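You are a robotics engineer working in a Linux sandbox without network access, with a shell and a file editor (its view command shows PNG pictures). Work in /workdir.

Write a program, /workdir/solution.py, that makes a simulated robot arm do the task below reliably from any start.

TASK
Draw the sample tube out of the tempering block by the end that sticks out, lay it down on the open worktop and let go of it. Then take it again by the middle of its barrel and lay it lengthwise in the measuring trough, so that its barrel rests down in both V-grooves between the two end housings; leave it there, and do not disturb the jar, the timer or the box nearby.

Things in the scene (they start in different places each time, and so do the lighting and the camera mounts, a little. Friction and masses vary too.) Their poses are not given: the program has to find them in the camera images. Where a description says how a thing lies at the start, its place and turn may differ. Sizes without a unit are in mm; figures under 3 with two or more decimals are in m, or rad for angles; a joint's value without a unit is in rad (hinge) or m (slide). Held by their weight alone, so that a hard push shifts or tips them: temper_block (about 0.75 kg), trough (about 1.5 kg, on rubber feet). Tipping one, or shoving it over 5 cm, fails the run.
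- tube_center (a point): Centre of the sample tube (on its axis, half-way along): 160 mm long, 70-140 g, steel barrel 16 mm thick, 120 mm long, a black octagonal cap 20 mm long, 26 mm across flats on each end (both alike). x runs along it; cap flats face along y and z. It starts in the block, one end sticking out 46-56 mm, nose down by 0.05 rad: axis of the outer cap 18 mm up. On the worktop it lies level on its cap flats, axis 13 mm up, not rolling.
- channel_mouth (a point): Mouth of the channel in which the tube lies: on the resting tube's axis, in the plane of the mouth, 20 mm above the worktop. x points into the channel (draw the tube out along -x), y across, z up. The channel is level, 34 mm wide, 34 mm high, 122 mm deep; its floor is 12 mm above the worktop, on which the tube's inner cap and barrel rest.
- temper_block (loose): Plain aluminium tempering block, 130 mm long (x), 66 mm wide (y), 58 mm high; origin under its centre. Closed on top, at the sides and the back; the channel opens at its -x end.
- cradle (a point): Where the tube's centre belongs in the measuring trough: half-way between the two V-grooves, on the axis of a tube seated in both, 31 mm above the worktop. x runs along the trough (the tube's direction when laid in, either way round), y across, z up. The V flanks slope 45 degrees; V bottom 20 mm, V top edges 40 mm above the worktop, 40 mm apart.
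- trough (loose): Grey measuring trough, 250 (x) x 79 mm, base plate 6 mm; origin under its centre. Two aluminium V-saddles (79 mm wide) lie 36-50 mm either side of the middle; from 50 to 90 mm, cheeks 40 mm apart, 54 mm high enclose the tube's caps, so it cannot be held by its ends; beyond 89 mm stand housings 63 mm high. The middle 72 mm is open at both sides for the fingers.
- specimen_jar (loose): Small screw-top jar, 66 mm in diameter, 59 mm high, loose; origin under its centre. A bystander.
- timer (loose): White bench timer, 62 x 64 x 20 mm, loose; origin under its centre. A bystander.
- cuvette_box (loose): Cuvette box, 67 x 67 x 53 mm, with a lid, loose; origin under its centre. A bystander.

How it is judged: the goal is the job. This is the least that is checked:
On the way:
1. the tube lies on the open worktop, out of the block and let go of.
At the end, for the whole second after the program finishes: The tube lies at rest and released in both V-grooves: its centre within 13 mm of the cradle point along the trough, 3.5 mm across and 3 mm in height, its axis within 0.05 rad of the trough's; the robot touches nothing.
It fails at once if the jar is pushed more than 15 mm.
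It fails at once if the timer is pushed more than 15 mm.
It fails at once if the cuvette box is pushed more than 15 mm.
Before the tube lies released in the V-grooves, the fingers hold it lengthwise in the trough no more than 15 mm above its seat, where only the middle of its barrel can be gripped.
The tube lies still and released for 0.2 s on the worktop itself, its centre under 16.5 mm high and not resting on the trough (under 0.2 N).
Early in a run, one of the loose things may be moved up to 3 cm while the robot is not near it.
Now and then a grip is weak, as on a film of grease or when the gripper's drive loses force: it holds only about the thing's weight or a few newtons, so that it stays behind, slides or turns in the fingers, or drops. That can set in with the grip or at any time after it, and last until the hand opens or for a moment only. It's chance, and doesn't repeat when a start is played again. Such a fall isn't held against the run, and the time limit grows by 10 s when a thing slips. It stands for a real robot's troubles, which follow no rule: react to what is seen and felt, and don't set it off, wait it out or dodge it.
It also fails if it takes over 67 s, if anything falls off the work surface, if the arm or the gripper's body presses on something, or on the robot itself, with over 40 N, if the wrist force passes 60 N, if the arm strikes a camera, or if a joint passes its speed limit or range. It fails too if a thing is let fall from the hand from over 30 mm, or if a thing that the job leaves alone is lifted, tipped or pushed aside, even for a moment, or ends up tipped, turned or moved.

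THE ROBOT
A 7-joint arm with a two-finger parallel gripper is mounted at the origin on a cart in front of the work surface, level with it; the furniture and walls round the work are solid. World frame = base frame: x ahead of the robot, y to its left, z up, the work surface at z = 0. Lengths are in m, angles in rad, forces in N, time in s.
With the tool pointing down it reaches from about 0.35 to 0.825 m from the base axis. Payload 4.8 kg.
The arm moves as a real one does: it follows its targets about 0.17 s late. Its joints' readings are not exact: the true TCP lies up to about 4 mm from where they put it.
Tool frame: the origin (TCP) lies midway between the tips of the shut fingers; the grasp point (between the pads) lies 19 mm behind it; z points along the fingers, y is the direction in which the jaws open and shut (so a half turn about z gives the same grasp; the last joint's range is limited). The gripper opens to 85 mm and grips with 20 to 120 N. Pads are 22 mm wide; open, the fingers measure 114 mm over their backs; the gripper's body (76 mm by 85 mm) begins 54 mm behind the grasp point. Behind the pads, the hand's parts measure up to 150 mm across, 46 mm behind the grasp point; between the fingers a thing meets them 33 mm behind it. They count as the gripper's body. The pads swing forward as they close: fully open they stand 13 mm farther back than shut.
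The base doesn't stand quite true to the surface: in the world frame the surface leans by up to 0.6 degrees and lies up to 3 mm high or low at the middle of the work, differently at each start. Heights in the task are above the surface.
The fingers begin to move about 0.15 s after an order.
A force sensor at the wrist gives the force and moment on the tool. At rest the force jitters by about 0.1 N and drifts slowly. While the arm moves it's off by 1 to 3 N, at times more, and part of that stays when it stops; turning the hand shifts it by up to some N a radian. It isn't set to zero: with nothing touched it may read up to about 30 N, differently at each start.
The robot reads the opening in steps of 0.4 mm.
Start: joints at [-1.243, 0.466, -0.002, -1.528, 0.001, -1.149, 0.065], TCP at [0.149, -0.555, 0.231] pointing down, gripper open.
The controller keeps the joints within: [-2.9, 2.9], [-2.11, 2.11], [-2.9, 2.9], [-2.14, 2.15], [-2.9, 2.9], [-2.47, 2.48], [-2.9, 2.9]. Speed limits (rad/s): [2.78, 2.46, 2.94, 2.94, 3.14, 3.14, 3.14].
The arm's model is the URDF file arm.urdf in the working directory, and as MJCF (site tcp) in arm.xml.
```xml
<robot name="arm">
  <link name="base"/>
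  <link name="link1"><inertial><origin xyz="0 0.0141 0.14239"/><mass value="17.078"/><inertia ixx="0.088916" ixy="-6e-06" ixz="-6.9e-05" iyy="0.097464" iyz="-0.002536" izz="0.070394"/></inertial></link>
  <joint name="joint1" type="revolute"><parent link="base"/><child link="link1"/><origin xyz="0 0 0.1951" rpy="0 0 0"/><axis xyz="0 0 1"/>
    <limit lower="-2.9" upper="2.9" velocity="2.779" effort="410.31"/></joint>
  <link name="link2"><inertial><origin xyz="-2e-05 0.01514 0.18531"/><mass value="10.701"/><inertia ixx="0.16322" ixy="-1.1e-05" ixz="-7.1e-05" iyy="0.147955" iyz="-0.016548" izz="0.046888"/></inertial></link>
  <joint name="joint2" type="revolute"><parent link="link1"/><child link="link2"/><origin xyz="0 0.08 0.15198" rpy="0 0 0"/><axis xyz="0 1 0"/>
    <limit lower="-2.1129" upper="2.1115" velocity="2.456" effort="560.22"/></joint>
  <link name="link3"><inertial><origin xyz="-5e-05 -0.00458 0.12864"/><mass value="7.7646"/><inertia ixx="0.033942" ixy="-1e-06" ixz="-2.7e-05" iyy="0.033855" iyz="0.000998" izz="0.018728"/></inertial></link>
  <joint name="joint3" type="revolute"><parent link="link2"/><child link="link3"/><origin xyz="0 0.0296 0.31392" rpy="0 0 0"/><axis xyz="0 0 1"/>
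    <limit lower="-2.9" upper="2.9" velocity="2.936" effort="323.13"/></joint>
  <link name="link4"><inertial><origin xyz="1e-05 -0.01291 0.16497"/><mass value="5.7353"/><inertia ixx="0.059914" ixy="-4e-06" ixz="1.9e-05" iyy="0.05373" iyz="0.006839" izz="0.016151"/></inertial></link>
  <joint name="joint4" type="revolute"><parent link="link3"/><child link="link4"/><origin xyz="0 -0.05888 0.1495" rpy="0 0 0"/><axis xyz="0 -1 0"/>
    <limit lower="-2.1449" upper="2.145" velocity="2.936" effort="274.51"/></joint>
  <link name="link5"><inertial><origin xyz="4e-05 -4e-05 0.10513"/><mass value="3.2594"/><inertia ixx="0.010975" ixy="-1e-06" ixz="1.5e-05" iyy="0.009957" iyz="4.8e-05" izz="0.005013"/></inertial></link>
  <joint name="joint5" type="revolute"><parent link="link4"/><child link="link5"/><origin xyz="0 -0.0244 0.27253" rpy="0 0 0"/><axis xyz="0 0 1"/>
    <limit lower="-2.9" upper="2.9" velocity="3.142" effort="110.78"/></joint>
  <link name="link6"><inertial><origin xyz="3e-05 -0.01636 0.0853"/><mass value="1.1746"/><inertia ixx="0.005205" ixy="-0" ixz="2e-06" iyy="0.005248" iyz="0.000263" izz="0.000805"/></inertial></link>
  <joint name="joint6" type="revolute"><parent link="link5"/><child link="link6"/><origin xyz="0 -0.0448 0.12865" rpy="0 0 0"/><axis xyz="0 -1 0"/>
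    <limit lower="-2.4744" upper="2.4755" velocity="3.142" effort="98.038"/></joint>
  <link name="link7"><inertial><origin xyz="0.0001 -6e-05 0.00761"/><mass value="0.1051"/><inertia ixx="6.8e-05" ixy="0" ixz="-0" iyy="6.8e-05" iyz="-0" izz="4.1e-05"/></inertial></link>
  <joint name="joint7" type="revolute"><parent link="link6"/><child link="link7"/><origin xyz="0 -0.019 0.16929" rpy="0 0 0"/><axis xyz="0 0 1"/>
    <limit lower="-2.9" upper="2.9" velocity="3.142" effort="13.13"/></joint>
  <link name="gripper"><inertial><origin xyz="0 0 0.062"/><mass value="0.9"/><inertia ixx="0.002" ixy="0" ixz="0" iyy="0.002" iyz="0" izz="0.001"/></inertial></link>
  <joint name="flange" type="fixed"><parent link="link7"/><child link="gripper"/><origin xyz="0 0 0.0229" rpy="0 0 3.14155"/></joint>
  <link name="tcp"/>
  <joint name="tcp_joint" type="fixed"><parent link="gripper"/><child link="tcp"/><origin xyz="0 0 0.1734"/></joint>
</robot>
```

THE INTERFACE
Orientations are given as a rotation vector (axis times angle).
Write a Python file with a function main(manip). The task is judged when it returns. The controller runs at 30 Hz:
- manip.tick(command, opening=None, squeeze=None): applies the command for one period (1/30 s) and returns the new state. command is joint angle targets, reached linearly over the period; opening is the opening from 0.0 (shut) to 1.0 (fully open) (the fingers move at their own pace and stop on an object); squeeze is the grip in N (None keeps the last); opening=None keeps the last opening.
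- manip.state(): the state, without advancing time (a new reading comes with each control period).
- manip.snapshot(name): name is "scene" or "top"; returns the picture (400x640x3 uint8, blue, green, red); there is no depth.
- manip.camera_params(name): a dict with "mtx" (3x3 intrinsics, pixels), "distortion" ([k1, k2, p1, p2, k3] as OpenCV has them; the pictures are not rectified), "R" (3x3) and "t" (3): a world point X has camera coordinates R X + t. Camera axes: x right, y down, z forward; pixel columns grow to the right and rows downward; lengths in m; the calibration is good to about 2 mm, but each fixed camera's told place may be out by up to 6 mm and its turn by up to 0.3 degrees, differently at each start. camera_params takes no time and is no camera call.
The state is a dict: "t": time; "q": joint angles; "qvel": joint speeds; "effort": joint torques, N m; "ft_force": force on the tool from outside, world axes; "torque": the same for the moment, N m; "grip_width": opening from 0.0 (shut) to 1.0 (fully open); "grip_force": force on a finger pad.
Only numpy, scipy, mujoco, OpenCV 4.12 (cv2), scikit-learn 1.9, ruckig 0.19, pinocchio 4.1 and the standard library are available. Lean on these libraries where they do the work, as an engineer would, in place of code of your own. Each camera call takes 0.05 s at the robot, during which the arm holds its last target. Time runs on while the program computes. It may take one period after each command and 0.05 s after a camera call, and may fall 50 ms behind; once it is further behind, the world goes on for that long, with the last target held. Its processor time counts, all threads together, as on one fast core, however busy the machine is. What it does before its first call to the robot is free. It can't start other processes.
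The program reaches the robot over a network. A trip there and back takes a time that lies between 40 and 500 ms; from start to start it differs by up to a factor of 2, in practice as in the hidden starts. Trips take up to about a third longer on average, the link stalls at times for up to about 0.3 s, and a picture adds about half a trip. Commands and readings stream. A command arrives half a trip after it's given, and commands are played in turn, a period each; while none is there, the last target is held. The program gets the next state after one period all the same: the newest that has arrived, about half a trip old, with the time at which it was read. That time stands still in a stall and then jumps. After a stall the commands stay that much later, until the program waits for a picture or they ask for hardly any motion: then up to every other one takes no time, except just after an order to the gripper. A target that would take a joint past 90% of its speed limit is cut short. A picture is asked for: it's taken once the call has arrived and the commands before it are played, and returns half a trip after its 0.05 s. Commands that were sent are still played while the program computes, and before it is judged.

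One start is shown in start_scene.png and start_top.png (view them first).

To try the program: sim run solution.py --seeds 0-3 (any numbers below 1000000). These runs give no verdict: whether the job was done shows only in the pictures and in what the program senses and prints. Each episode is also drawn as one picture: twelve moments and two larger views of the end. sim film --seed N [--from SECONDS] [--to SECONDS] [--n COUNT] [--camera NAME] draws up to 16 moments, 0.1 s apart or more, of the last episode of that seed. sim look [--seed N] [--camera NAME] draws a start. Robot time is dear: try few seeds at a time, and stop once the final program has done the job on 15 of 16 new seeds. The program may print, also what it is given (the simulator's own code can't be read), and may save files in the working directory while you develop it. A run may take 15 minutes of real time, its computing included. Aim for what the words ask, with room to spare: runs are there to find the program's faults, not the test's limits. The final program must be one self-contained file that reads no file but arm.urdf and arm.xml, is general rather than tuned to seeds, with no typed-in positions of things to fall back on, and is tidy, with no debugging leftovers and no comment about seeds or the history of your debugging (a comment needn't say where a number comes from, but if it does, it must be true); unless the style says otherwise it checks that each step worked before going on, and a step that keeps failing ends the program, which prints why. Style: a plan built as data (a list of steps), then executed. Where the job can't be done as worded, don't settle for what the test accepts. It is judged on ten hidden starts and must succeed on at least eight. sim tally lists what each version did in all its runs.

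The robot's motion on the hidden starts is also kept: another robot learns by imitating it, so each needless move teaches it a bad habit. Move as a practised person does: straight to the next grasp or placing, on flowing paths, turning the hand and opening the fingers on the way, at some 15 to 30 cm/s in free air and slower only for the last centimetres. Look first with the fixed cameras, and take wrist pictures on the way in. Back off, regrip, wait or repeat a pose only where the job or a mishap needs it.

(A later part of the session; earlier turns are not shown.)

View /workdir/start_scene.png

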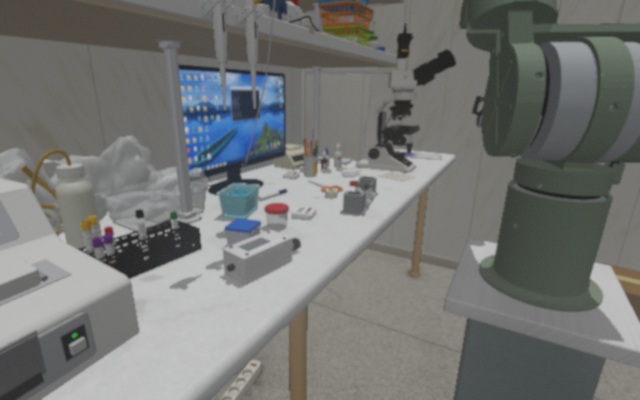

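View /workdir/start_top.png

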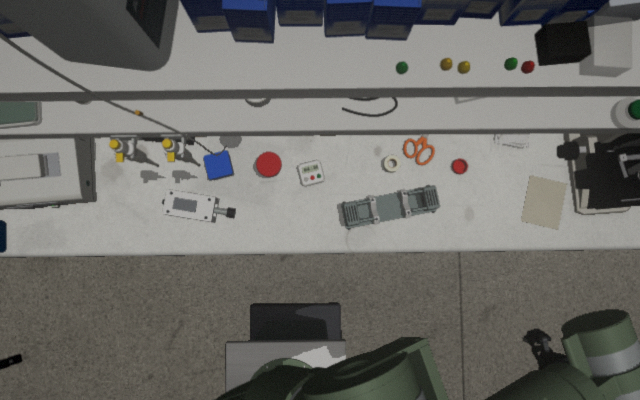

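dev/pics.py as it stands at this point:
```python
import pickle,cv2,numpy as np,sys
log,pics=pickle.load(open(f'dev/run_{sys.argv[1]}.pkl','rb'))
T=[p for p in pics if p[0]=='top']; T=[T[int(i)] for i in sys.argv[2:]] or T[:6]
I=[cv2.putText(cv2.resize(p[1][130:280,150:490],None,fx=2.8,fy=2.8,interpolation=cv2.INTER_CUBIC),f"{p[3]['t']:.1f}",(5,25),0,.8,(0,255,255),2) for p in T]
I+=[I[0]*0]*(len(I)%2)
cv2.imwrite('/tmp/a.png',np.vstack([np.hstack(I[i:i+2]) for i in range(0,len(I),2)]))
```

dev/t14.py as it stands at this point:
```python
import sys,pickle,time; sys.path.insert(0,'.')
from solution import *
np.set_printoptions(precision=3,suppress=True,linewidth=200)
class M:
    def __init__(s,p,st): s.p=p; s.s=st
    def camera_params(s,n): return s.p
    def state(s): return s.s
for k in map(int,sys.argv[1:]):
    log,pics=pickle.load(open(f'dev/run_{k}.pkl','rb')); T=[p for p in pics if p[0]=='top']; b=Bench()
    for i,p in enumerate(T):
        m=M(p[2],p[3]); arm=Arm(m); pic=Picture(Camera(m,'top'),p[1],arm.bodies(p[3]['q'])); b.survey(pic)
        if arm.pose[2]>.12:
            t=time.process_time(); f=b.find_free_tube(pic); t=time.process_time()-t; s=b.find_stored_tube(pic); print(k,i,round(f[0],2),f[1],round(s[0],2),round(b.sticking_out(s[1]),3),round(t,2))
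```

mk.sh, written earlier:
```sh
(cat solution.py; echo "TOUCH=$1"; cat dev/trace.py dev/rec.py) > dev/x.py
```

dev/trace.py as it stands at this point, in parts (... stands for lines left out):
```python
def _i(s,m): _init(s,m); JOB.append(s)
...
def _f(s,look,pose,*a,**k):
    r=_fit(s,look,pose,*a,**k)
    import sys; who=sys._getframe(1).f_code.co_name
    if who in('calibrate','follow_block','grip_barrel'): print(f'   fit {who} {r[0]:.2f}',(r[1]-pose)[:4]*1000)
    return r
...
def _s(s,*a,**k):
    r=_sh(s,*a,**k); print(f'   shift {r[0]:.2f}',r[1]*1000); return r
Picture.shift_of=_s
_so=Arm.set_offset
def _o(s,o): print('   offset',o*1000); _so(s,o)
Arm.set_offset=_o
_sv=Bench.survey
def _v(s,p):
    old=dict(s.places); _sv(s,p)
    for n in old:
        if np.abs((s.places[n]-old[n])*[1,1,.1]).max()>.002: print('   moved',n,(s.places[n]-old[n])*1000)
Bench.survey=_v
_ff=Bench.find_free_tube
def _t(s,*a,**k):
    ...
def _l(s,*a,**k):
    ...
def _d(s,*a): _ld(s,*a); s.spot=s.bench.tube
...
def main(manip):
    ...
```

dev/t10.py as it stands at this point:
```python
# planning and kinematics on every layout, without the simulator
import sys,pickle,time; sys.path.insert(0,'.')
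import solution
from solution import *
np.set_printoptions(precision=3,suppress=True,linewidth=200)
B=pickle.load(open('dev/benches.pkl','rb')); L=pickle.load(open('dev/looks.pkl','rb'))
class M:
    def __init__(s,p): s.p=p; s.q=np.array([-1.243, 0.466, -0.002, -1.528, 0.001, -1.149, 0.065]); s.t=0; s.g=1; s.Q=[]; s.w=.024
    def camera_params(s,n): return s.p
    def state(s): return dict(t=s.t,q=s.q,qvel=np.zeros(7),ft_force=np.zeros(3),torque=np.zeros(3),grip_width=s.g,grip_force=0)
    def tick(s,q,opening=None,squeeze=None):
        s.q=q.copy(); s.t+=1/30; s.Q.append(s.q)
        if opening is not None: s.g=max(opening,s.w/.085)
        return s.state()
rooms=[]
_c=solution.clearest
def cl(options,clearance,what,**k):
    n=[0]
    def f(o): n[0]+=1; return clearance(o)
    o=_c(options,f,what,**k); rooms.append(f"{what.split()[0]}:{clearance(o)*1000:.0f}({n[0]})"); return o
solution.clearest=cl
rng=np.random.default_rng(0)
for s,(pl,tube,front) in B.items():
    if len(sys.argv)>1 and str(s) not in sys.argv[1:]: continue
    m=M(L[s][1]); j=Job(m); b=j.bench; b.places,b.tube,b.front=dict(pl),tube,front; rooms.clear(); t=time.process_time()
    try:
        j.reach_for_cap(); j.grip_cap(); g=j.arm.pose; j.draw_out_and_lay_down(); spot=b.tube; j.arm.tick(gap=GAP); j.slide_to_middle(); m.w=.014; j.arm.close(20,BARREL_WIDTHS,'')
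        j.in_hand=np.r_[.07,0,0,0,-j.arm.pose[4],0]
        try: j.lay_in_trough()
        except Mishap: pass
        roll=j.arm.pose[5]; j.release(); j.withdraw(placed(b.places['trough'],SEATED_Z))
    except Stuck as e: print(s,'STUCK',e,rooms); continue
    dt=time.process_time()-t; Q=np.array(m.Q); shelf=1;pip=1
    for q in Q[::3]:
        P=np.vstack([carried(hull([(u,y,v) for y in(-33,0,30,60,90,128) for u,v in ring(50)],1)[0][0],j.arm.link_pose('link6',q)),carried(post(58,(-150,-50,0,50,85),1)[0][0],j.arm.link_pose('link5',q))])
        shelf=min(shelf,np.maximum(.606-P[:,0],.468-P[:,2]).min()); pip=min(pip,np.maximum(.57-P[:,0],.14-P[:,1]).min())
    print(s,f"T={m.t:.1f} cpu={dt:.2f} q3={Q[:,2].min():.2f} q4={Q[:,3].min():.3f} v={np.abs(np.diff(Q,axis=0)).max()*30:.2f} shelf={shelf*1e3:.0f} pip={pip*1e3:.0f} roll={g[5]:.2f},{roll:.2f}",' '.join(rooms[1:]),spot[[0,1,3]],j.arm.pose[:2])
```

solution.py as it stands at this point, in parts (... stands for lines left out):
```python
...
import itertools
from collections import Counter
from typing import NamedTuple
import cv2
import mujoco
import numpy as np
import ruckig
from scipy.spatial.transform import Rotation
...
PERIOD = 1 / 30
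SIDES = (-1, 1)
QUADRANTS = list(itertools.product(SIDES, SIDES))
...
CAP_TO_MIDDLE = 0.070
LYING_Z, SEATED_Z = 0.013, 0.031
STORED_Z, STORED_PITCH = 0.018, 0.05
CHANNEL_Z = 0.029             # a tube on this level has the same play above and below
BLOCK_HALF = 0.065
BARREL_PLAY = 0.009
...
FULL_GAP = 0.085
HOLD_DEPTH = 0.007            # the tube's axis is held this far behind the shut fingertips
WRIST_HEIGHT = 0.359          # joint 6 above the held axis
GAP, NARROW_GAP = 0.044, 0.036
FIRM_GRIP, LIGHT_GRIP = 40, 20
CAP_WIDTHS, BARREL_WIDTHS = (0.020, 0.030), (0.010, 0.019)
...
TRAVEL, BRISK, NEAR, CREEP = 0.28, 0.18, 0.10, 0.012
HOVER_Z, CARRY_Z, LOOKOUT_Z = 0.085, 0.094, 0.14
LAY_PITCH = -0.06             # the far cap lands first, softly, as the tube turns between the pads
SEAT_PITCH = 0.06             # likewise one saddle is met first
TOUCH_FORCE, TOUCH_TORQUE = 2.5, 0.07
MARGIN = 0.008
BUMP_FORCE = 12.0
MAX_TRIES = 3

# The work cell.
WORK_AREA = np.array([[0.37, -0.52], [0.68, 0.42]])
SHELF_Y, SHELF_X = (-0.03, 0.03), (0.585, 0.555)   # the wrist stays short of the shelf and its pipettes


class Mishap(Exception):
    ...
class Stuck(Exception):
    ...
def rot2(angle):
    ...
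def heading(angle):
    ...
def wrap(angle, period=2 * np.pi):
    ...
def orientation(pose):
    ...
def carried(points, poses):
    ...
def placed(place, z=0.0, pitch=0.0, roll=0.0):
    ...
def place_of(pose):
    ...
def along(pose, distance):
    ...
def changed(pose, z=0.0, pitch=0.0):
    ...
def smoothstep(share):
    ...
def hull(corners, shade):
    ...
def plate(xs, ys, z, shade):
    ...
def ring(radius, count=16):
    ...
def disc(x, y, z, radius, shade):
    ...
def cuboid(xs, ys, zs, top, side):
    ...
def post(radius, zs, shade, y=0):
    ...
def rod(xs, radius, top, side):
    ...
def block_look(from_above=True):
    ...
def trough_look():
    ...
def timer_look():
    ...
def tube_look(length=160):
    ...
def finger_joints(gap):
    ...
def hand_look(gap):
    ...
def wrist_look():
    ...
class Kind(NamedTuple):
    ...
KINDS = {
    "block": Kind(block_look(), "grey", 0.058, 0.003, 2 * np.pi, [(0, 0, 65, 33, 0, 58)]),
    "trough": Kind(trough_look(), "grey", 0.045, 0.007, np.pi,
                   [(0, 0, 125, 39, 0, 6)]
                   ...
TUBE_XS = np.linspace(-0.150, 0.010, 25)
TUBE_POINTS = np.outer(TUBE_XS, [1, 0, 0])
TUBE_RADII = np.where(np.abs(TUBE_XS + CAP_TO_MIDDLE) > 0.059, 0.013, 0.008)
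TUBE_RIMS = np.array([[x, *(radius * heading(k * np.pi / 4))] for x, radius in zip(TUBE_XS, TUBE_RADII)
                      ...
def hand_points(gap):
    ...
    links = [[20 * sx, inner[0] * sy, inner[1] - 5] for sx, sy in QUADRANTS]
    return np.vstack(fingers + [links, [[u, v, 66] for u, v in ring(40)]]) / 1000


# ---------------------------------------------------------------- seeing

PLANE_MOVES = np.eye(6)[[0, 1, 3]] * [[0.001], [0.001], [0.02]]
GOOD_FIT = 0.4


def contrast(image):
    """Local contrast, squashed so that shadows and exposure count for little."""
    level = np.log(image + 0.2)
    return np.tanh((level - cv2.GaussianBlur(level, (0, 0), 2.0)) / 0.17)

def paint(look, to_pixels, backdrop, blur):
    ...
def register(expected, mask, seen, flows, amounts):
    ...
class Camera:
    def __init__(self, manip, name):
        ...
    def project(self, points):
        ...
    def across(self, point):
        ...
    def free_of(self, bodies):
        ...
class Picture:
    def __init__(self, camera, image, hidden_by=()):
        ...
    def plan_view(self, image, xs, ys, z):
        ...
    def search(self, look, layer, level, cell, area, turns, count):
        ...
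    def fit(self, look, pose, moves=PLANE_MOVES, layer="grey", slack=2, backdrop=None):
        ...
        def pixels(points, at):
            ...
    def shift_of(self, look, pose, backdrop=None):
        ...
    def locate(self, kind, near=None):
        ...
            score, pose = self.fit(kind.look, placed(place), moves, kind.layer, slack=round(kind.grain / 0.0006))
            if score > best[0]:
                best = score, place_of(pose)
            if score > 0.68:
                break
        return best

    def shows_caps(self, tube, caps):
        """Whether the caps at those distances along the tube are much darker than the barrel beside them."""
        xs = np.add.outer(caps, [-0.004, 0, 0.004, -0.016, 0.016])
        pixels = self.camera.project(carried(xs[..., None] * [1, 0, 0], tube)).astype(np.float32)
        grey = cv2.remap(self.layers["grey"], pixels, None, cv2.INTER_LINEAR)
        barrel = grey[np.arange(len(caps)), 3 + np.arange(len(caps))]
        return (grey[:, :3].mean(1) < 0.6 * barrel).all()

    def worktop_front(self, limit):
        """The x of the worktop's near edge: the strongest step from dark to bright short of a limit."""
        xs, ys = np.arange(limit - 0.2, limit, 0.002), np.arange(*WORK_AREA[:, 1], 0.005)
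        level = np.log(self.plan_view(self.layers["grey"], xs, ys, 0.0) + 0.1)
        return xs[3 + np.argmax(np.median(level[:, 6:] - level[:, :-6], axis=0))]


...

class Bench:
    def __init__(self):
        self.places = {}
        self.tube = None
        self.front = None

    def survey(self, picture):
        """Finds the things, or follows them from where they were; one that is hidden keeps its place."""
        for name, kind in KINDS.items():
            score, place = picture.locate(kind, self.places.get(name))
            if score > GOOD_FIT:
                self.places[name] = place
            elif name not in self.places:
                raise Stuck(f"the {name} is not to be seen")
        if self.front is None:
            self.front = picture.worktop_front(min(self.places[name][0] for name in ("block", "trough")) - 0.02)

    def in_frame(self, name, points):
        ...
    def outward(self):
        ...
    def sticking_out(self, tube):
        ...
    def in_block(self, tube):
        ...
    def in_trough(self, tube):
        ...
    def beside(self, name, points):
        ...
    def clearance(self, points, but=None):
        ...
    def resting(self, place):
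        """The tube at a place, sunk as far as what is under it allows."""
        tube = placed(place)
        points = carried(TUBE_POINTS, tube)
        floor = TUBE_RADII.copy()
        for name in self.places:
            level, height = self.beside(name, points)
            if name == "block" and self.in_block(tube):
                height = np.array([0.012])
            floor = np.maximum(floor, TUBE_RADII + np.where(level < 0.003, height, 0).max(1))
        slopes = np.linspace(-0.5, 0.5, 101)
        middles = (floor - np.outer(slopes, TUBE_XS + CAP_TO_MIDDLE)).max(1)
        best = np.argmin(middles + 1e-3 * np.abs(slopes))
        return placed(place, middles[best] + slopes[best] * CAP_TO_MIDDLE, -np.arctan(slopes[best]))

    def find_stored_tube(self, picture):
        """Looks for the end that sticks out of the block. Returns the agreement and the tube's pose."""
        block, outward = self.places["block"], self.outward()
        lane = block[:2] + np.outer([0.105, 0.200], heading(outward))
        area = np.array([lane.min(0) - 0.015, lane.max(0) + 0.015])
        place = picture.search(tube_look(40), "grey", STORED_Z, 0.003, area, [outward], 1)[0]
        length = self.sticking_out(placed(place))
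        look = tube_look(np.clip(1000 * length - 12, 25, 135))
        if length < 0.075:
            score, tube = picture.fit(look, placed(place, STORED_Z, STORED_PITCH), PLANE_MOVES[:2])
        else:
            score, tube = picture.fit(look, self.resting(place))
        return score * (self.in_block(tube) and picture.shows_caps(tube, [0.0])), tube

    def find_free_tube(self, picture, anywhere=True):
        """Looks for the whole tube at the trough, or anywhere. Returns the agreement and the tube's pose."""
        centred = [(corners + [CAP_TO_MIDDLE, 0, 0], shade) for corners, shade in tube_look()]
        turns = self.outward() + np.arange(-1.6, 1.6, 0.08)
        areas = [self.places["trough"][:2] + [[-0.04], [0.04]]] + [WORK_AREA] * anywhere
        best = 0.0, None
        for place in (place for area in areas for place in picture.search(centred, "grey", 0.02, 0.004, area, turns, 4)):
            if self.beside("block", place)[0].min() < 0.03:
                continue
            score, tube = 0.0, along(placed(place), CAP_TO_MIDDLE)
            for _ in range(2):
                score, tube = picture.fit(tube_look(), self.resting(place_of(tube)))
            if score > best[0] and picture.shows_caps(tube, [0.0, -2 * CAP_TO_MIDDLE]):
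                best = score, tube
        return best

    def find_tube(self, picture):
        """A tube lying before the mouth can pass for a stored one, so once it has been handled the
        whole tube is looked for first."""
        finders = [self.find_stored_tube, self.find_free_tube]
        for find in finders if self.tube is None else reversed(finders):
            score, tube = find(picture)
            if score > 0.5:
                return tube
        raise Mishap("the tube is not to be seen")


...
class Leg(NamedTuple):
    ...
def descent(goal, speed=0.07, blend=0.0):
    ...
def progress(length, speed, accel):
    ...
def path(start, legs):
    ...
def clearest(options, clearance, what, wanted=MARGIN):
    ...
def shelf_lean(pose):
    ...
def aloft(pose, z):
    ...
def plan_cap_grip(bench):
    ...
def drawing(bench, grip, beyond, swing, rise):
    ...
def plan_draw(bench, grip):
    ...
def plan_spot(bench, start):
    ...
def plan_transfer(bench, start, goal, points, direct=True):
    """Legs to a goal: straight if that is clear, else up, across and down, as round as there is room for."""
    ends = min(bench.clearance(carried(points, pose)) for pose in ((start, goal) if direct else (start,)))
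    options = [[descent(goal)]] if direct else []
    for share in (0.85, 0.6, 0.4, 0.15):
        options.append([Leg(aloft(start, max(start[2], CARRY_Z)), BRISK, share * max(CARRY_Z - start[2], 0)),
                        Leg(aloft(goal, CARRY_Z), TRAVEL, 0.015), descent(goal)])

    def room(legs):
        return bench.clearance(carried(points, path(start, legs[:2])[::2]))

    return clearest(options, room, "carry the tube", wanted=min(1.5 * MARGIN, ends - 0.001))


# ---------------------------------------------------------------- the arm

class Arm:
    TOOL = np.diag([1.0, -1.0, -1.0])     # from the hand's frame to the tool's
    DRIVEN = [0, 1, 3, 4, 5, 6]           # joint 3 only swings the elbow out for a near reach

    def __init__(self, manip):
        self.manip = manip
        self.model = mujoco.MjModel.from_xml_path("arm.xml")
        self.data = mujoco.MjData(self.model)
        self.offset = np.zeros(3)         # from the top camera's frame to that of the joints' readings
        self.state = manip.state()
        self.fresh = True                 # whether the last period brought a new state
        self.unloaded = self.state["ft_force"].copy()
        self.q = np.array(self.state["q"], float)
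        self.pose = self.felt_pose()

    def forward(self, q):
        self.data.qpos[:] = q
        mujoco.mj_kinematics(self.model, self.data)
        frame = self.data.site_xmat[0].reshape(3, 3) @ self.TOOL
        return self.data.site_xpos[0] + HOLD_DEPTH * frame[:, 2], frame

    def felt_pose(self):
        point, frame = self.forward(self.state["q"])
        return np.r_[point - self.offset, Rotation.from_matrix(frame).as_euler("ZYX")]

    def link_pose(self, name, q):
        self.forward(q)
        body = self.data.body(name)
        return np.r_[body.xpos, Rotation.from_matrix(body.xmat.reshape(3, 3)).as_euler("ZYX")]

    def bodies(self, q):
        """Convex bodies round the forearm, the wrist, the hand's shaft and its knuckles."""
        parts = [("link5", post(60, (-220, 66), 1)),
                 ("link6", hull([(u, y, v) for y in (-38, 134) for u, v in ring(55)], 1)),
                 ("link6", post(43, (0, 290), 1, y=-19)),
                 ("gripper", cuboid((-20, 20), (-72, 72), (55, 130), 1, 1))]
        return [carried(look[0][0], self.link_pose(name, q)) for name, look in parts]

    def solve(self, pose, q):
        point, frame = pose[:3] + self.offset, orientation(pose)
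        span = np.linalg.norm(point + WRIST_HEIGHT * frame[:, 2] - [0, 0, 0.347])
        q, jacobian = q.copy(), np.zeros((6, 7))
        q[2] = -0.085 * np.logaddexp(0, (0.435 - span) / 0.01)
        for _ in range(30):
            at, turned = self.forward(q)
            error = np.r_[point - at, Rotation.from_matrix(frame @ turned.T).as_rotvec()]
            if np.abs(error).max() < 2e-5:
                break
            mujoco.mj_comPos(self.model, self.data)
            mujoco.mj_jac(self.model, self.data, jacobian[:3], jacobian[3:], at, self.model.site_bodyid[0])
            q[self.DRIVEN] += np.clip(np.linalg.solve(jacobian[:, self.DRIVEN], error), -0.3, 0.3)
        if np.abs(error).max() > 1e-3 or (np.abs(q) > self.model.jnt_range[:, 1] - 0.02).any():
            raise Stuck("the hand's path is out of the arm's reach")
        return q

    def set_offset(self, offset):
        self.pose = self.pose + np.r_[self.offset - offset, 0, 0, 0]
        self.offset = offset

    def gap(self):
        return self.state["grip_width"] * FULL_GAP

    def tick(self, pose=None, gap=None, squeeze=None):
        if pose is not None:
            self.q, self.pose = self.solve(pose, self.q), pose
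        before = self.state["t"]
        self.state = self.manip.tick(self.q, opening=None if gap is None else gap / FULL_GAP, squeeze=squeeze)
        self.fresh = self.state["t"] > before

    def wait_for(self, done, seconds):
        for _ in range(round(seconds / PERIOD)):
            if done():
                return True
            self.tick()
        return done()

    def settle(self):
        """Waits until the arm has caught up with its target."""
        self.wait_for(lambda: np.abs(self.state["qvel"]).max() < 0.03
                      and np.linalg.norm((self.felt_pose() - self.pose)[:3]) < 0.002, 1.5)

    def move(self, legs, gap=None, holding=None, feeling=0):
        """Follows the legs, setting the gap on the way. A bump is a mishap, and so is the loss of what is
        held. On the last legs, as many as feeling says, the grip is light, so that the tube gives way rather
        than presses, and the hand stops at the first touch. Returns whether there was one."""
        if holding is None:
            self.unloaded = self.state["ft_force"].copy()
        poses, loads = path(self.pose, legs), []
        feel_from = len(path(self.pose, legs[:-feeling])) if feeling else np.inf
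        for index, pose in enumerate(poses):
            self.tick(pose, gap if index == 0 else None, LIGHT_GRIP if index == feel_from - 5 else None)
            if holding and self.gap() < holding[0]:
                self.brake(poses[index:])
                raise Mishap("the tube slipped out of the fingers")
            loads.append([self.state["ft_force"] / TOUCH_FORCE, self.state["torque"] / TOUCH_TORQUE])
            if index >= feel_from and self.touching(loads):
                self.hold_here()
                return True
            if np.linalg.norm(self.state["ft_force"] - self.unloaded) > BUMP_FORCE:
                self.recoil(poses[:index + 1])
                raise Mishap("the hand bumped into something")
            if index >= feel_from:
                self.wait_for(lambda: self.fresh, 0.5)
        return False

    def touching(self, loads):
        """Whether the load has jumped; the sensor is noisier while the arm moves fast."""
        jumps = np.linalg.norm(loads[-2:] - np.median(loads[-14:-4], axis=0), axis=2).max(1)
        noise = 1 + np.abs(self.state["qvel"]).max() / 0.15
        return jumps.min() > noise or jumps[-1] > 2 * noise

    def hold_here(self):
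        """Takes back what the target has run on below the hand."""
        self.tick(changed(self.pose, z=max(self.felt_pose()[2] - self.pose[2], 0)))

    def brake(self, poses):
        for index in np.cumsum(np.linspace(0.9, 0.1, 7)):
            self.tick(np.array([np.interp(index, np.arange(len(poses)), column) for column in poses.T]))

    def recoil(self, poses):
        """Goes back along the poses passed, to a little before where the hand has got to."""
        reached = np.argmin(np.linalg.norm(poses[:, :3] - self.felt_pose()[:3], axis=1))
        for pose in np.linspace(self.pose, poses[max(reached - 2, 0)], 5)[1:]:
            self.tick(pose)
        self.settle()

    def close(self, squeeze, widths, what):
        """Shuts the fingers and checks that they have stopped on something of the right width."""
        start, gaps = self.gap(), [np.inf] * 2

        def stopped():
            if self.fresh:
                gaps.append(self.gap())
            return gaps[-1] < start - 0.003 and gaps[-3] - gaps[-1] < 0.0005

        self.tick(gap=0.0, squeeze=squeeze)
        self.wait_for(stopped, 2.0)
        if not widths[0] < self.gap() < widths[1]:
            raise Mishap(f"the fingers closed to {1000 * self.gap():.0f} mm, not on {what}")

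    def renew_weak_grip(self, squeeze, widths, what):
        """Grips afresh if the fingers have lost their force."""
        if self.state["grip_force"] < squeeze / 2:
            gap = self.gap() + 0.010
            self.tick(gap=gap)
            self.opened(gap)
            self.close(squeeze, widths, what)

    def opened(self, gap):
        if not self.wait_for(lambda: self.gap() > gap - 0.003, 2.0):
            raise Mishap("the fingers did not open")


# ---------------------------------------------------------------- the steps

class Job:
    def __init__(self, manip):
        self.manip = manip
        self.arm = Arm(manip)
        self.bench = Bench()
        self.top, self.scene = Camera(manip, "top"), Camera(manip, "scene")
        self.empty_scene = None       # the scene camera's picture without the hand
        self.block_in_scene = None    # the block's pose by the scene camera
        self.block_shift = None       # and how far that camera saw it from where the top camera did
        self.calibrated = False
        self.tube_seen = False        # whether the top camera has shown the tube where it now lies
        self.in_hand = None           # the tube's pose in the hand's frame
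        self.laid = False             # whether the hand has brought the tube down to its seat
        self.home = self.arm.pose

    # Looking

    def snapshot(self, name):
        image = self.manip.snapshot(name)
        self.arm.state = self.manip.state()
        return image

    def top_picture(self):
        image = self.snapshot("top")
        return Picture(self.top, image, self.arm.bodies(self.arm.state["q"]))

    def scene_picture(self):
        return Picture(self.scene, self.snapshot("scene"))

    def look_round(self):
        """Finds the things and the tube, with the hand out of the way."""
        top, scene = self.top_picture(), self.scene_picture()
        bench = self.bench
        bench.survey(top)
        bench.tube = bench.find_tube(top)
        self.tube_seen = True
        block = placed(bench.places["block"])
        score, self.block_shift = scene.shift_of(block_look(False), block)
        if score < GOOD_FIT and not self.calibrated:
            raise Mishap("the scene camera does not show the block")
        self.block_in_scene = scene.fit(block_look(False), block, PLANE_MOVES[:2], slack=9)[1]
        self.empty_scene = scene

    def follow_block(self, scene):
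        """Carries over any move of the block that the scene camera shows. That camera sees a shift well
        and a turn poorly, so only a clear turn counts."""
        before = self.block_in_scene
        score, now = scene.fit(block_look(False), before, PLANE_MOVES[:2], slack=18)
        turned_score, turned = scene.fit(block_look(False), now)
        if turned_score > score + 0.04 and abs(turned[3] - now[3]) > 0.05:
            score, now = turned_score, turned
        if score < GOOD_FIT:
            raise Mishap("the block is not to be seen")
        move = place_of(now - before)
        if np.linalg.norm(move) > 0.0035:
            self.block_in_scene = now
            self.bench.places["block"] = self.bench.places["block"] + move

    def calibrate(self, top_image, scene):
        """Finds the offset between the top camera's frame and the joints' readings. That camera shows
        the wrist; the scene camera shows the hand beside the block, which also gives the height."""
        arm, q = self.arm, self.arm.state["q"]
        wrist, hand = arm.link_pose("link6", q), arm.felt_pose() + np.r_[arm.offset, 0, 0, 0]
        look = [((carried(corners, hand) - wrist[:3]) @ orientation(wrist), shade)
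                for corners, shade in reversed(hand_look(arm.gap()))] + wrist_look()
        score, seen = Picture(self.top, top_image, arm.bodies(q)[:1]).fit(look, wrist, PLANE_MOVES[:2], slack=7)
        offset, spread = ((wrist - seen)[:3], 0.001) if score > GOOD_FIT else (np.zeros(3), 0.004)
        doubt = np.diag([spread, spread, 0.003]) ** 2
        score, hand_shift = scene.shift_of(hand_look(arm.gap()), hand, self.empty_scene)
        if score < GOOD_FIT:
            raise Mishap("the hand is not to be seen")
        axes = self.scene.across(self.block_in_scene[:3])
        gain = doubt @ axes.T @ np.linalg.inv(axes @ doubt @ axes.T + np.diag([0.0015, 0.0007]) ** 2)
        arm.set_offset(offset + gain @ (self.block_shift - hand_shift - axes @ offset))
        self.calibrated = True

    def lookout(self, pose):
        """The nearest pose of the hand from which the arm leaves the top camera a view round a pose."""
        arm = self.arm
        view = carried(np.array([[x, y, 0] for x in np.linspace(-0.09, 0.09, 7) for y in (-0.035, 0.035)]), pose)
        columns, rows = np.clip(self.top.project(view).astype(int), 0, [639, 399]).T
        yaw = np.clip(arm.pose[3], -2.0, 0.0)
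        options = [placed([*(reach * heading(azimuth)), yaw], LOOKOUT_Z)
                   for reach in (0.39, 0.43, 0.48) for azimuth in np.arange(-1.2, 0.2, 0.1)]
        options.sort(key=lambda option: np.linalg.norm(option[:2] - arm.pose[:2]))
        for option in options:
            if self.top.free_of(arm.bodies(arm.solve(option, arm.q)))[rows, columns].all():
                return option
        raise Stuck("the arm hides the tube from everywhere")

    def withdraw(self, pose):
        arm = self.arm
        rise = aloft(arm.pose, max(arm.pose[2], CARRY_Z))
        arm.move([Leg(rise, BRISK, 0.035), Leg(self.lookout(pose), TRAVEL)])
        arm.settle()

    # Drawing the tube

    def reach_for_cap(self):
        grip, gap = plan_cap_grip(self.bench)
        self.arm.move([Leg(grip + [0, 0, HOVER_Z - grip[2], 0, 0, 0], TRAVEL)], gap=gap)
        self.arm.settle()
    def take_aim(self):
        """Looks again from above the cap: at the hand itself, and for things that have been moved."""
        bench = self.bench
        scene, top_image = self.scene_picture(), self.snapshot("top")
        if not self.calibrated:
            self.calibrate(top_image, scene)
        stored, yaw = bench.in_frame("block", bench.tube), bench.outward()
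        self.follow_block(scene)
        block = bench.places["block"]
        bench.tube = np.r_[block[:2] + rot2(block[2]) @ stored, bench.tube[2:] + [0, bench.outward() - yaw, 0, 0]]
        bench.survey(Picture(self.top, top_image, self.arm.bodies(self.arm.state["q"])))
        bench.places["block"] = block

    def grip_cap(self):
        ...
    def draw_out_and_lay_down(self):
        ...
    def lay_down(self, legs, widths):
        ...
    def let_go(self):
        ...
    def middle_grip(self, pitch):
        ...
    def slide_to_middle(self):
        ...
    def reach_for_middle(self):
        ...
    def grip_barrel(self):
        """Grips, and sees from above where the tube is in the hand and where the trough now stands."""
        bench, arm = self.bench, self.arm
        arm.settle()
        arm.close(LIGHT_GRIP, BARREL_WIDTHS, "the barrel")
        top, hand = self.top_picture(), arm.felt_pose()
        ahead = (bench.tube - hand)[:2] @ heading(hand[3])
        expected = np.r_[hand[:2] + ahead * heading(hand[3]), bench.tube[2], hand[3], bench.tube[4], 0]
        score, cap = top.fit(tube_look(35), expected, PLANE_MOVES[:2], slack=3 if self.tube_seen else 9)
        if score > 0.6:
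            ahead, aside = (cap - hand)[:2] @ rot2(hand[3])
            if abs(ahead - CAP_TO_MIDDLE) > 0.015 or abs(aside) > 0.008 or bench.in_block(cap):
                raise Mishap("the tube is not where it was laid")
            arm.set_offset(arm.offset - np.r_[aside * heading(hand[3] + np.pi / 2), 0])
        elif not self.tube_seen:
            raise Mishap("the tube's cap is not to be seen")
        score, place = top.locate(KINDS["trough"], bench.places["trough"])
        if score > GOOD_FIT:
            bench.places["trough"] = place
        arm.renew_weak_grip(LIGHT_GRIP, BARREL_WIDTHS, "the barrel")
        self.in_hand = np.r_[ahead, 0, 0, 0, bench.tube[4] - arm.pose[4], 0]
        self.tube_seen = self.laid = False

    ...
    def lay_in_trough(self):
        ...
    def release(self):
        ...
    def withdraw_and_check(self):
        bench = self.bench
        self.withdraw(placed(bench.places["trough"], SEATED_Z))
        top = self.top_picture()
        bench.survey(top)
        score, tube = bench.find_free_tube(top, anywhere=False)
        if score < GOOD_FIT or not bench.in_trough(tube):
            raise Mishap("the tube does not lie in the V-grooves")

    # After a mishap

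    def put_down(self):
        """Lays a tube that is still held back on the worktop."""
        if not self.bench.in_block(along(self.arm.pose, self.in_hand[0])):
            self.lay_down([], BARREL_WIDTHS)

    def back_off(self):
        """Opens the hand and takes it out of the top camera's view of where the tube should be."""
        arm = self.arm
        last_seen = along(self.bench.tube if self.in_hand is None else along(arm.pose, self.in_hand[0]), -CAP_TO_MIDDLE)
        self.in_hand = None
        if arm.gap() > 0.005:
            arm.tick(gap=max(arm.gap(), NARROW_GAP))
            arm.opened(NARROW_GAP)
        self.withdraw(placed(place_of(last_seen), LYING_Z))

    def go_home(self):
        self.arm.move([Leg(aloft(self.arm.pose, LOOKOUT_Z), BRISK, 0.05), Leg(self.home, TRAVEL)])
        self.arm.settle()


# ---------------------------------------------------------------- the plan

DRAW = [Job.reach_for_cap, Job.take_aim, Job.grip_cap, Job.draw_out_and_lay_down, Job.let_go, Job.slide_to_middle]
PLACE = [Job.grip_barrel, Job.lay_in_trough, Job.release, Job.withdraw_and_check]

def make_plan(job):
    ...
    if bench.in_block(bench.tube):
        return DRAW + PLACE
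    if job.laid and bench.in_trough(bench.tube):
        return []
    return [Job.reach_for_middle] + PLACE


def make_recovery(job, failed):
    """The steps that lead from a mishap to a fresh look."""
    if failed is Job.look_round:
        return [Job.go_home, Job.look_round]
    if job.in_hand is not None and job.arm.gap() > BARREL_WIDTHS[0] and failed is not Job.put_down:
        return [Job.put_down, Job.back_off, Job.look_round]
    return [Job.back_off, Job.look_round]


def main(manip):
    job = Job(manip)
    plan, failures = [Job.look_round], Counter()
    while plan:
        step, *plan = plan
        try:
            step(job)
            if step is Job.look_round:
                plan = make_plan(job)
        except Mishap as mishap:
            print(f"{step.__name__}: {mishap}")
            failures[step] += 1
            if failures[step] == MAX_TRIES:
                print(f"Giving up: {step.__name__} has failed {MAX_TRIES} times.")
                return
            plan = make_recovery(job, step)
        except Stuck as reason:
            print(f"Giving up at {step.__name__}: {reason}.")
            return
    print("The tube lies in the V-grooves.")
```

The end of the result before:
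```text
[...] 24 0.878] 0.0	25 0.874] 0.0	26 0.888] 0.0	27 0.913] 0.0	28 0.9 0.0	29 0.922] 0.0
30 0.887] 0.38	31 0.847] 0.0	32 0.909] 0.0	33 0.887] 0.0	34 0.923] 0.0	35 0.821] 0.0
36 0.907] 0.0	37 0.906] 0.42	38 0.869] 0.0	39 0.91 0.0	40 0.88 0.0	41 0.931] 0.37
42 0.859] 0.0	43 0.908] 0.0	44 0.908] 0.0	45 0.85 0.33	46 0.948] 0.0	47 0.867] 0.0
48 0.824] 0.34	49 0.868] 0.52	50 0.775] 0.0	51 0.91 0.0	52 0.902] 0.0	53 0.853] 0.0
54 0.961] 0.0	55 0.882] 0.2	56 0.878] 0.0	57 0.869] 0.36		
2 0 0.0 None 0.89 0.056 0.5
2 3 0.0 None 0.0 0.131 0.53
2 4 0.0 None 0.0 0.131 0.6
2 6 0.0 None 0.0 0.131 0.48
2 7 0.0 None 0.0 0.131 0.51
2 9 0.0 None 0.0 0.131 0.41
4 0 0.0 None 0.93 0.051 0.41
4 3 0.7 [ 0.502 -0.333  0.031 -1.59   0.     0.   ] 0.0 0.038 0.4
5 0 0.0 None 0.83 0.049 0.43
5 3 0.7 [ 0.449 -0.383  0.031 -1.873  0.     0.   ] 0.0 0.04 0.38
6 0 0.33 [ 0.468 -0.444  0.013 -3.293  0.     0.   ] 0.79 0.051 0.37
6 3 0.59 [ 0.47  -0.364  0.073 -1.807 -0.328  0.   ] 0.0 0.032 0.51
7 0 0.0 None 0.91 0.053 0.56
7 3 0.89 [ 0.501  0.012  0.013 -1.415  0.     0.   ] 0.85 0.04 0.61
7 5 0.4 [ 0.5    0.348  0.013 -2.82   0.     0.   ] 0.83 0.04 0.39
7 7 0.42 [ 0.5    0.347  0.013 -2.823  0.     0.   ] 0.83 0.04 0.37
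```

```bash
cd /workdir; python dev/pics.py 2 3 9; cp /tmp/a.png /tmp/b.png; python dev/pics.py 7 5 7; python -c "
import cv2,numpy as np
cv2.imwrite('/tmp/a.png',np.vstack([cv2.imread('/tmp/b.png'),cv2.imread('/tmp/a.png')]))"
```

View /tmp/a.png

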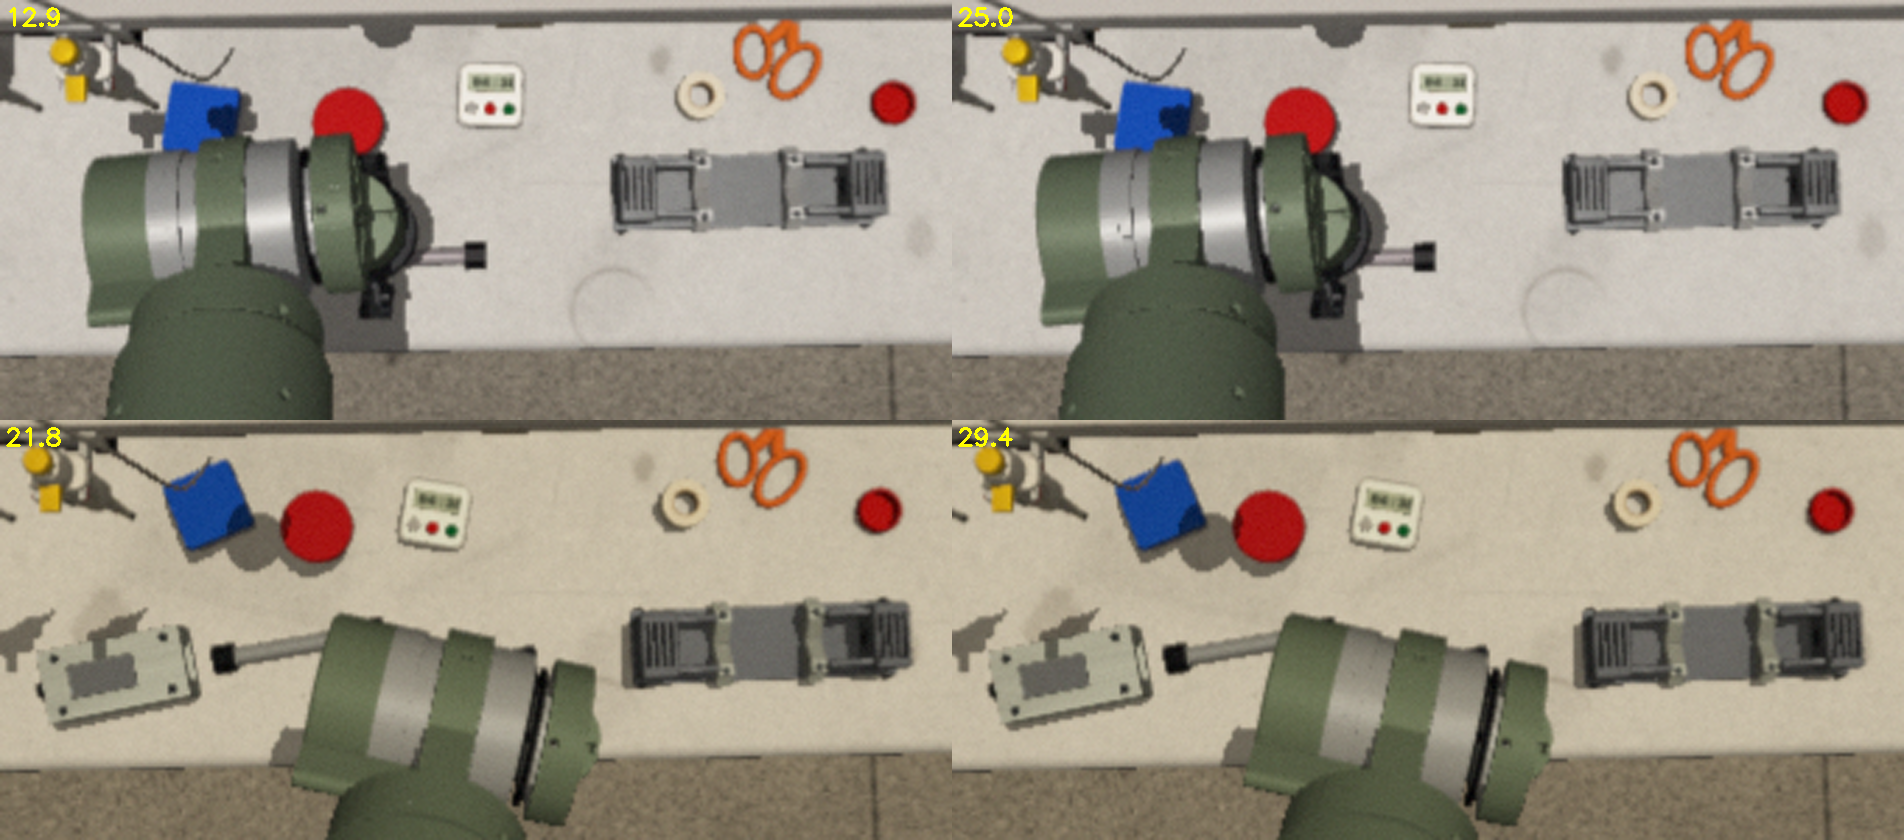

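```bash
cd /workdir; python - <<'E'
exec(open('dev/ed.py').read())
SEC('    def shows_caps(','    def worktop_front(','''    def shows_caps(self, tube, count):
        """Whether the tube's first cap, or each of the two that is in view, is much darker than the barrel."""
        xs = np.array([[0.004, 0, -0.004, -0.016], [-0.144, -0.140, -0.136, -0.124]])[:count]
        pixels = self.camera.project(carried(xs[..., None] * [1, 0, 0], tube)).astype(np.float32)
        grey = cv2.remap(self.layers["grey"], pixels, None, cv2.INTER_LINEAR)
        in_view = cv2.remap(self.free, pixels, None, cv2.INTER_NEAREST).all(1)
        return in_view.any() and (grey[:, :3].mean(1) < 0.6 * grey[:, 3])[in_view].all()

''')
R("picture.shows_caps(tube, [0.0]))","picture.shows_caps(tube, 1))"); R("picture.shows_caps(tube, [0.0, -2 * CAP_TO_MIDDLE])","picture.shows_caps(tube, 2)")
R('''            score, tube = 0.0, along(placed(place), CAP_TO_MIDDLE)
            for _ in range(2):
                score, tube = picture.fit(tube_look(), self.resting(place_of(tube)))
''','''            _, tube = picture.fit(tube_look(), along(placed(place, 0.025), CAP_TO_MIDDLE))
            score, tube = picture.fit(tube_look(), self.resting(place_of(tube)))
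''')
R("turns, 4)):\n            if self.beside","turns, 3)):\n            if self.beside")
R('''                best = score, tube
        return best

    def find_tube''','''                best = score, tube
            if best[0] > 0.8:
                break
        return best

    def find_tube''')
R('''        tube = placed(place)
        points = carried(TUBE_POINTS, tube)
''','''        tube = placed(place)
        if self.in_trough(tube):
            return placed(place, SEATED_Z)
        points = carried(TUBE_POINTS, tube)
''')
R('''            if score > 0.5:
                return tube''','''            if score > SURE_FIT:
                return tube''')
R("GOOD_FIT = 0.4\n","GOOD_FIT, SURE_FIT = 0.4, 0.55\n")
R('''            score, place = picture.locate(kind, self.places.get(name))
            if score > GOOD_FIT:
''','''            score, place = picture.locate(kind, self.places.get(name))
            if score > (SURE_FIT if name in self.places else GOOD_FIT):
''')
R('''    def survey(self, picture):
''','''    def survey(self, picture, names=KINDS):
''')
R('''        for name, kind in KINDS.items():
            score, place = picture.locate(kind, ''','''        for name in names:
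            score, place = picture.locate(KINDS[name], ''')
R('''        bench.survey(Picture(self.top, top_image, self.arm.bodies(self.arm.state["q"])))
        bench.places["block"] = block
''','''        bench.survey(Picture(self.top, top_image, self.arm.bodies(self.arm.state["q"])), KINDS.keys() - {"block"})
''')
R('''        score, place = top.locate(KINDS["trough"], bench.places["trough"])
        if score > GOOD_FIT:
            bench.places["trough"] = place
''','''        bench.survey(top, ["trough"])
''')
R('''        bench.survey(top)
        score, tube = bench.find_free_tube(top, anywhere''','''        bench.survey(top, ["trough"])
        score, tube = bench.find_free_tube(top, anywhere''')
SEC('    def look_round(','    def follow_block','''    def look_round(self):
        """Finds the things and the tube."""
        bench = self.bench
        top, scene = self.top_picture(), self.scene_picture()
        if self.calibrated:
            self.follow_block(scene)
        bench.survey(top)
        bench.tube, self.tube_seen = bench.find_tube(top), True
        if not self.calibrated:
            block, self.empty_scene = placed(bench.places["block"]), scene
            score, self.block_shift = scene.shift_of(block_look(False), block)
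            if score < GOOD_FIT:
                raise Mishap("the scene camera does not show the block")
            self.block_in_scene = scene.fit(block_look(False), block, PLANE_MOVES[:2], slack=9)[1]

''')
SEC('    def lookout(','    # Drawing the tube','''    def go_and_view(self, tube, closely=False):
        """Takes the hand the short way to where the top camera can see past it: the whole of a tube and
        its surroundings, or closely, from above its barrel, only the leading end."""
        arm = self.arm
        yaw = np.clip(arm.pose[3], -2.0, 0.0)
        aside = [placed([*(reach * heading(azimuth)), yaw], LOOKOUT_Z)
                 for reach in (0.39, 0.43, 0.48) for azimuth in np.arange(-1.2, 0.2, 0.1)]
        options = [(pose, 0.175, 0.035) for pose in sorted(aside, key=lambda pose: np.linalg.norm((pose - arm.pose)[:2]))]
        if closely:
            above = [aloft(changed(along(tube, -back), pitch=-0.1), CARRY_Z) for back in (0.07, 0.09, 0.11)]
            options = [(pose, 0.05, 0.012) for pose in above] + options
        for pose, length, half_width in options:
            view = np.array([[x, y, 0] for x in np.linspace(-length, 0.02, 8) for y in (-half_width, half_width)])
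            columns, rows = np.clip(self.top.project(carried(view, tube)).astype(int), 0, [639, 399]).T
            if self.top.free_of(arm.bodies(arm.solve(pose, arm.q)))[rows, columns].all():
                arm.move([Leg(aloft(arm.pose, max(arm.pose[2], CARRY_Z)), BRISK, 0.03), Leg(pose, TRAVEL)])
                return arm.settle()
        raise Stuck("the arm hides the tube from everywhere")

''')
R('''        self.withdraw(placed(bench.places["trough"], SEATED_Z))
''','''        self.go_and_view(bench.tube)
''')
SEC('    def back_off(','    def go_home','''    def back_off(self):
        """Lets go, and rises to where the top camera can see the end of the tube."""
        arm, bench = self.arm, self.bench
        if self.in_hand is not None:
            bench.tube = placed(place_of(along(arm.held_at, self.in_hand[0])), LYING_Z)
            self.in_hand = None
        if 0.005 < arm.gap() < NARROW_GAP - 0.003:
            arm.tick(gap=NARROW_GAP)
            arm.opened(NARROW_GAP)
        self.go_and_view(placed(place_of(bench.tube), bench.tube[2]), closely=True)

    def step_aside(self):
        self.go_and_view(self.bench.tube)

''')
R('''        self.unloaded = self.state["ft_force"].copy()
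        self.q =''','''        self.unloaded = self.state["ft_force"].copy()
        self.held_at = None               # where the hand last was with the tube in it
        self.q =''')
R('''            loads.append([self.state''','''            if holding:
                self.held_at = self.felt_pose()
            loads.append([self.state''')
R('''            raise Mishap(f"the fingers closed to {1000 * self.gap():.0f} mm, not on {what}")
''','''            raise Mishap(f"the fingers closed to {1000 * self.gap():.0f} mm, not on {what}")
        self.held_at = self.felt_pose()
''')
SEC('def make_recovery','    print("The tube lies','''def make_recovery(job, failed, times):
    """The steps that lead from a mishap to a fresh look."""
    if not job.calibrated:
        return [Job.go_home, Job.look_round]
    if failed is Job.look_round:
        return [Job.step_aside if times == 1 else Job.go_home, Job.look_round]
    if job.in_hand is not None and job.arm.gap() > BARREL_WIDTHS[0] and failed is not Job.put_down:
        return [Job.put_down, Job.back_off, Job.look_round]
    return [Job.back_off, Job.look_round]


def main(manip):
    job = Job(manip)
    plan, failures = [Job.look_round], Counter()
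    while plan:
        step, *plan = plan
        try:
            step(job)
            if step is Job.look_round:
                plan, failures[step] = make_plan(job), 0
        except Mishap as mishap:
            print(f"{step.__name__}: {mishap}")
            failures[step] += 1
            if failures[step] == MAX_TRIES:
                print(f"Giving up: {step.__name__} has failed {MAX_TRIES} times.")
                return
            plan = make_recovery(job, step, failures[step])
        except Stuck as reason:
            print(f"Giving up at {step.__name__}: {reason}.")
            return
''')
R("MAX_TRIES = 3","MAX_TRIES = 4")
W()
t=open('dev/trace.py').read()
t=t.replace("def _v(s,p):\n    old=dict(s.places); _sv(s,p)","def _v(s,*p):\n    old=dict(s.places); _sv(s,*p)")
t=t.replace("    if who in(","    if r[0]<.55 and who in('locate',) and len(look)>40 and r[0]>.3: print(f'   trough {r[0]:.2f}')\n    if who in(").replace("'calibrate','follow_block','grip_barrel')","'calibrate','grip_barrel') or (who=='follow_block' and k)")
t=t.replace("_m0=main","""_mv2=Arm.move
def _inj(s,legs,gap=None,holding=None,feeling=0):
    if holding and INJECT.get(holding):
        dist=INJECT.pop(holding); start=s.pose.copy(); tick=s.tick
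        def t2(pose=None,gap=None,squeeze=None):
            nonlocal dist
            if dist is not None and np.linalg.norm((s.pose-start)[:2])>dist: dist=None; t2.n=0; print('   INJECT',s.state['t'])
            if dist is None:
                t2.n+=1; gap={1:s.gap()+.008,7:0.}.get(t2.n,gap)
            tick(pose,gap,squeeze)
        s.tick=t2
        try: return _mv2(s,legs,gap,holding,feeling=feeling) if 0 else _mv2(s,legs,gap=gap,holding=holding,feeling=feeling)
        finally: del s.tick
    return _mv2(s,legs,gap=gap,holding=holding,feeling=feeling)
Arm.move=_inj
_m0=main""")
open('dev/trace.py','w').write(t)
open('dev/mk.sh','w').write('(cat solution.py; echo "TOUCH=$1"; echo "INJECT=${2:-dict()}"; cat dev/trace.py dev/rec.py) > dev/x.py\n')
E
OMP_NUM_THREADS=1 python dev/t14.py 2 4 5 6 7; sed -i 's/j.withdraw(placed(b.places\[.trough.\],SEATED_Z))/j.go_and_view(b.tube)/; s/grip_force=0/grip_force=40/' dev/t10.py;  OMP_NUM_THREADS=1 python dev/t10.py 3 7 25 34;  sh dev/mk.sh 1; sim run dev/x.py --seeds 14,33,48 2>&1 || true
```

```text
2 0 0.0 None 0.89 0.056 0.36
2 3 0.9 [ 0.471 -0.079  0.013 -1.557  0.     0.   ] 0.0 0.131 0.34
2 4 0.89 [ 0.471 -0.079  0.013 -1.557  0.     0.   ] 0.0 0.131 0.3
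2 6 0.0 None 0.0 0.131 0.31
2 7 0.0 None 0.0 0.131 0.32
2 9 0.0 None 0.0 0.131 0.34
4 0 0.0 None 0.93 0.051 0.3
4 3 0.7 [ 0.502 -0.333  0.031 -1.59   0.     0.   ] 0.0 0.038 0.32
5 0 0.0 None 0.83 0.049 0.28
5 3 0.71 [ 0.449 -0.383  0.031 -1.873  0.     0.   ] 0.0 0.04 0.28
6 0 0.32 [ 0.468 -0.444  0.013 -3.293  0.     0.   ] 0.79 0.051 0.23
6 3 0.59 [ 0.472 -0.372  0.031 -1.776  0.     0.   ] 0.0 0.032 0.33
7 0 0.0 None 0.91 0.053 0.3
7 3 0.89 [ 0.501  0.012  0.013 -1.415  0.     0.   ] 0.85 0.04 0.22
7 5 0.87 [ 0.5    0.012  0.013 -1.417  0.     0.   ] 0.83 0.04 0.21
7 7 0.86 [ 0.501  0.012  0.013 -1.414  0.     0.   ] 0.83 0.04 0.21
3 T=14.3 cpu=0.48 q3=-0.16 q4=-2.099 v=1.00 shelf=24 pip=55 roll=0.00,0.14 grip:38(1) draw:44(1) lay:18(1) carry:17(1) carry:17(1) [ 0.476 -0.06  -1.531] [ 0.377 -0.206]
7 STUCK there is no room to carry the tube ['grip:50(1)', 'grip:50(1)', 'draw:5(63)', 'lay:7(95)']
25 T=13.8 cpu=0.49 q3=-0.01 q4=-2.051 v=1.13 shelf=41 pip=47 roll=0.00,0.00 grip:50(1) draw:13(1) lay:13(1) carry:10(1) carry:13(2) [ 0.469 -0.174 -1.616] [ 0.267 -0.337]
34 T=14.0 cpu=0.48 q3=-0.21 q4=-2.101 v=1.08 shelf=61 pip=75 roll=0.00,0.00 grip:50(1) draw:12(1) lay:9(1) carry:9(1) carry:12(2) [ 0.457 -0.096 -1.504] [ 0.382 -0.077]
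seed 14: ran (14.72 s, 0.84 s of it while the program computed)
  peaks (forces smoothed over 0.04 s; joint_speed as a share of its limit): {'wrist_N': 1.17, 'joint_speed': 0.31}
  printed:
       shift 0.79 [-0.4 -0.9]
       fit calibrate 0.64 [-1.7  8.5  0.   0. ]
       shift 0.84 [-3.5 -1.1]
       offset [ 1.8 -8.2 -3.2]
       fit follow_block 0.37 [ 0.6 -0.9  0.   0. ]
    take_aim: the block is not to be seen
       fit follow_block 0.44 [ 0.2 -0.3  0.   0. ]
       moved trough [21.2 -5.3  3.3]
       fit follow_block 0.36 [0.  0.8 0.  0. ]
    take_aim: the block is not to be seen
       fit follow_block 0.45 [0.  0.1 0.  0. ]
       free tube 0.30 [513.  105.3  13.   77.9   0.    0. ] [385.4 192.2]
       fit follow_block 0.37 [0.  0.7 0.  0. ]
    take_aim: the block is not to be seen
       fit follow_block 0.45 [ 0.1 -0.1  0.   0. ]
       fit follow_block 0.36 [0.  0.6 0.  0. ]
    take_aim: the block is not to be seen
    Giving up: take_aim has failed 4 times.
       end t=13.4
    saved 9
seed 33: ran (9.17 s, 0.23 s of it while the program computed)
  peaks (forces smoothed over 0.04 s; joint_speed as a share of its limit): {'wrist_N': 4.1, 'joint_speed': 0.45}
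  printed:
       shift 0.71 [ 8.1 -0.1]
       fit calibrate 0.59 [1.5 3.6 0.  0. ]
       shift 0.82 [4.5 3.3]
       offset [-1.7 -3.5 -4.3]
       fit follow_block 0.52 [-0.3  0.1  0.   0. ]
       moved trough [ 1.4 17.5  0.5]
    Giving up at draw_out_and_lay_down: the hand's path is out of the arm's reach.
       end t=7.7
    saved 8
seed 48: ran (26.36 s, 0.33 s of it while the program computed)
  peaks (forces smoothed over 0.04 s; joint_speed as a share of its limit): {'wrist_N': 13.9, 'joint_speed': 0.32}
  printed:
       shift 0.78 [-1.9 -5.2]
       fit calibrate 0.69 [ 3.7 -1.6  0.   0. ]
       shift 0.84 [-4.3  0.7]
       offset [-3.9  1.7 -4.4]
       fit follow_block 0.74 [ 0.1 -0.   0.   0. ]
       moved trough [ -5.1 -15.1  -0.3]
       touch True t=9.9 cmd 21.4
       fit follow_block 0.71 [ 0.2 -0.   0.   0. ]
       fit grip_barrel 0.88 [-0.8  0.3  0.   0. ]
       offset [-3.1  1.7 -4.4]
       touch True t=15.3 cmd 42.1
       free tube 0.45 [  440.8  -469.8    31.  -1818.4     0.      0. ] [-1.   0.5]
    The tube lies in the V-grooves.
       end t=17.6
       TABLE at 0.5918420721596823
    saved 10
seed 14 drawn, picture: /workdir/pics/film_12_14.png
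seed 33 drawn, picture: /workdir/pics/film_12_33.png
seed 48 drawn, picture: /workdir/pics/film_12_48.png
3 run
```

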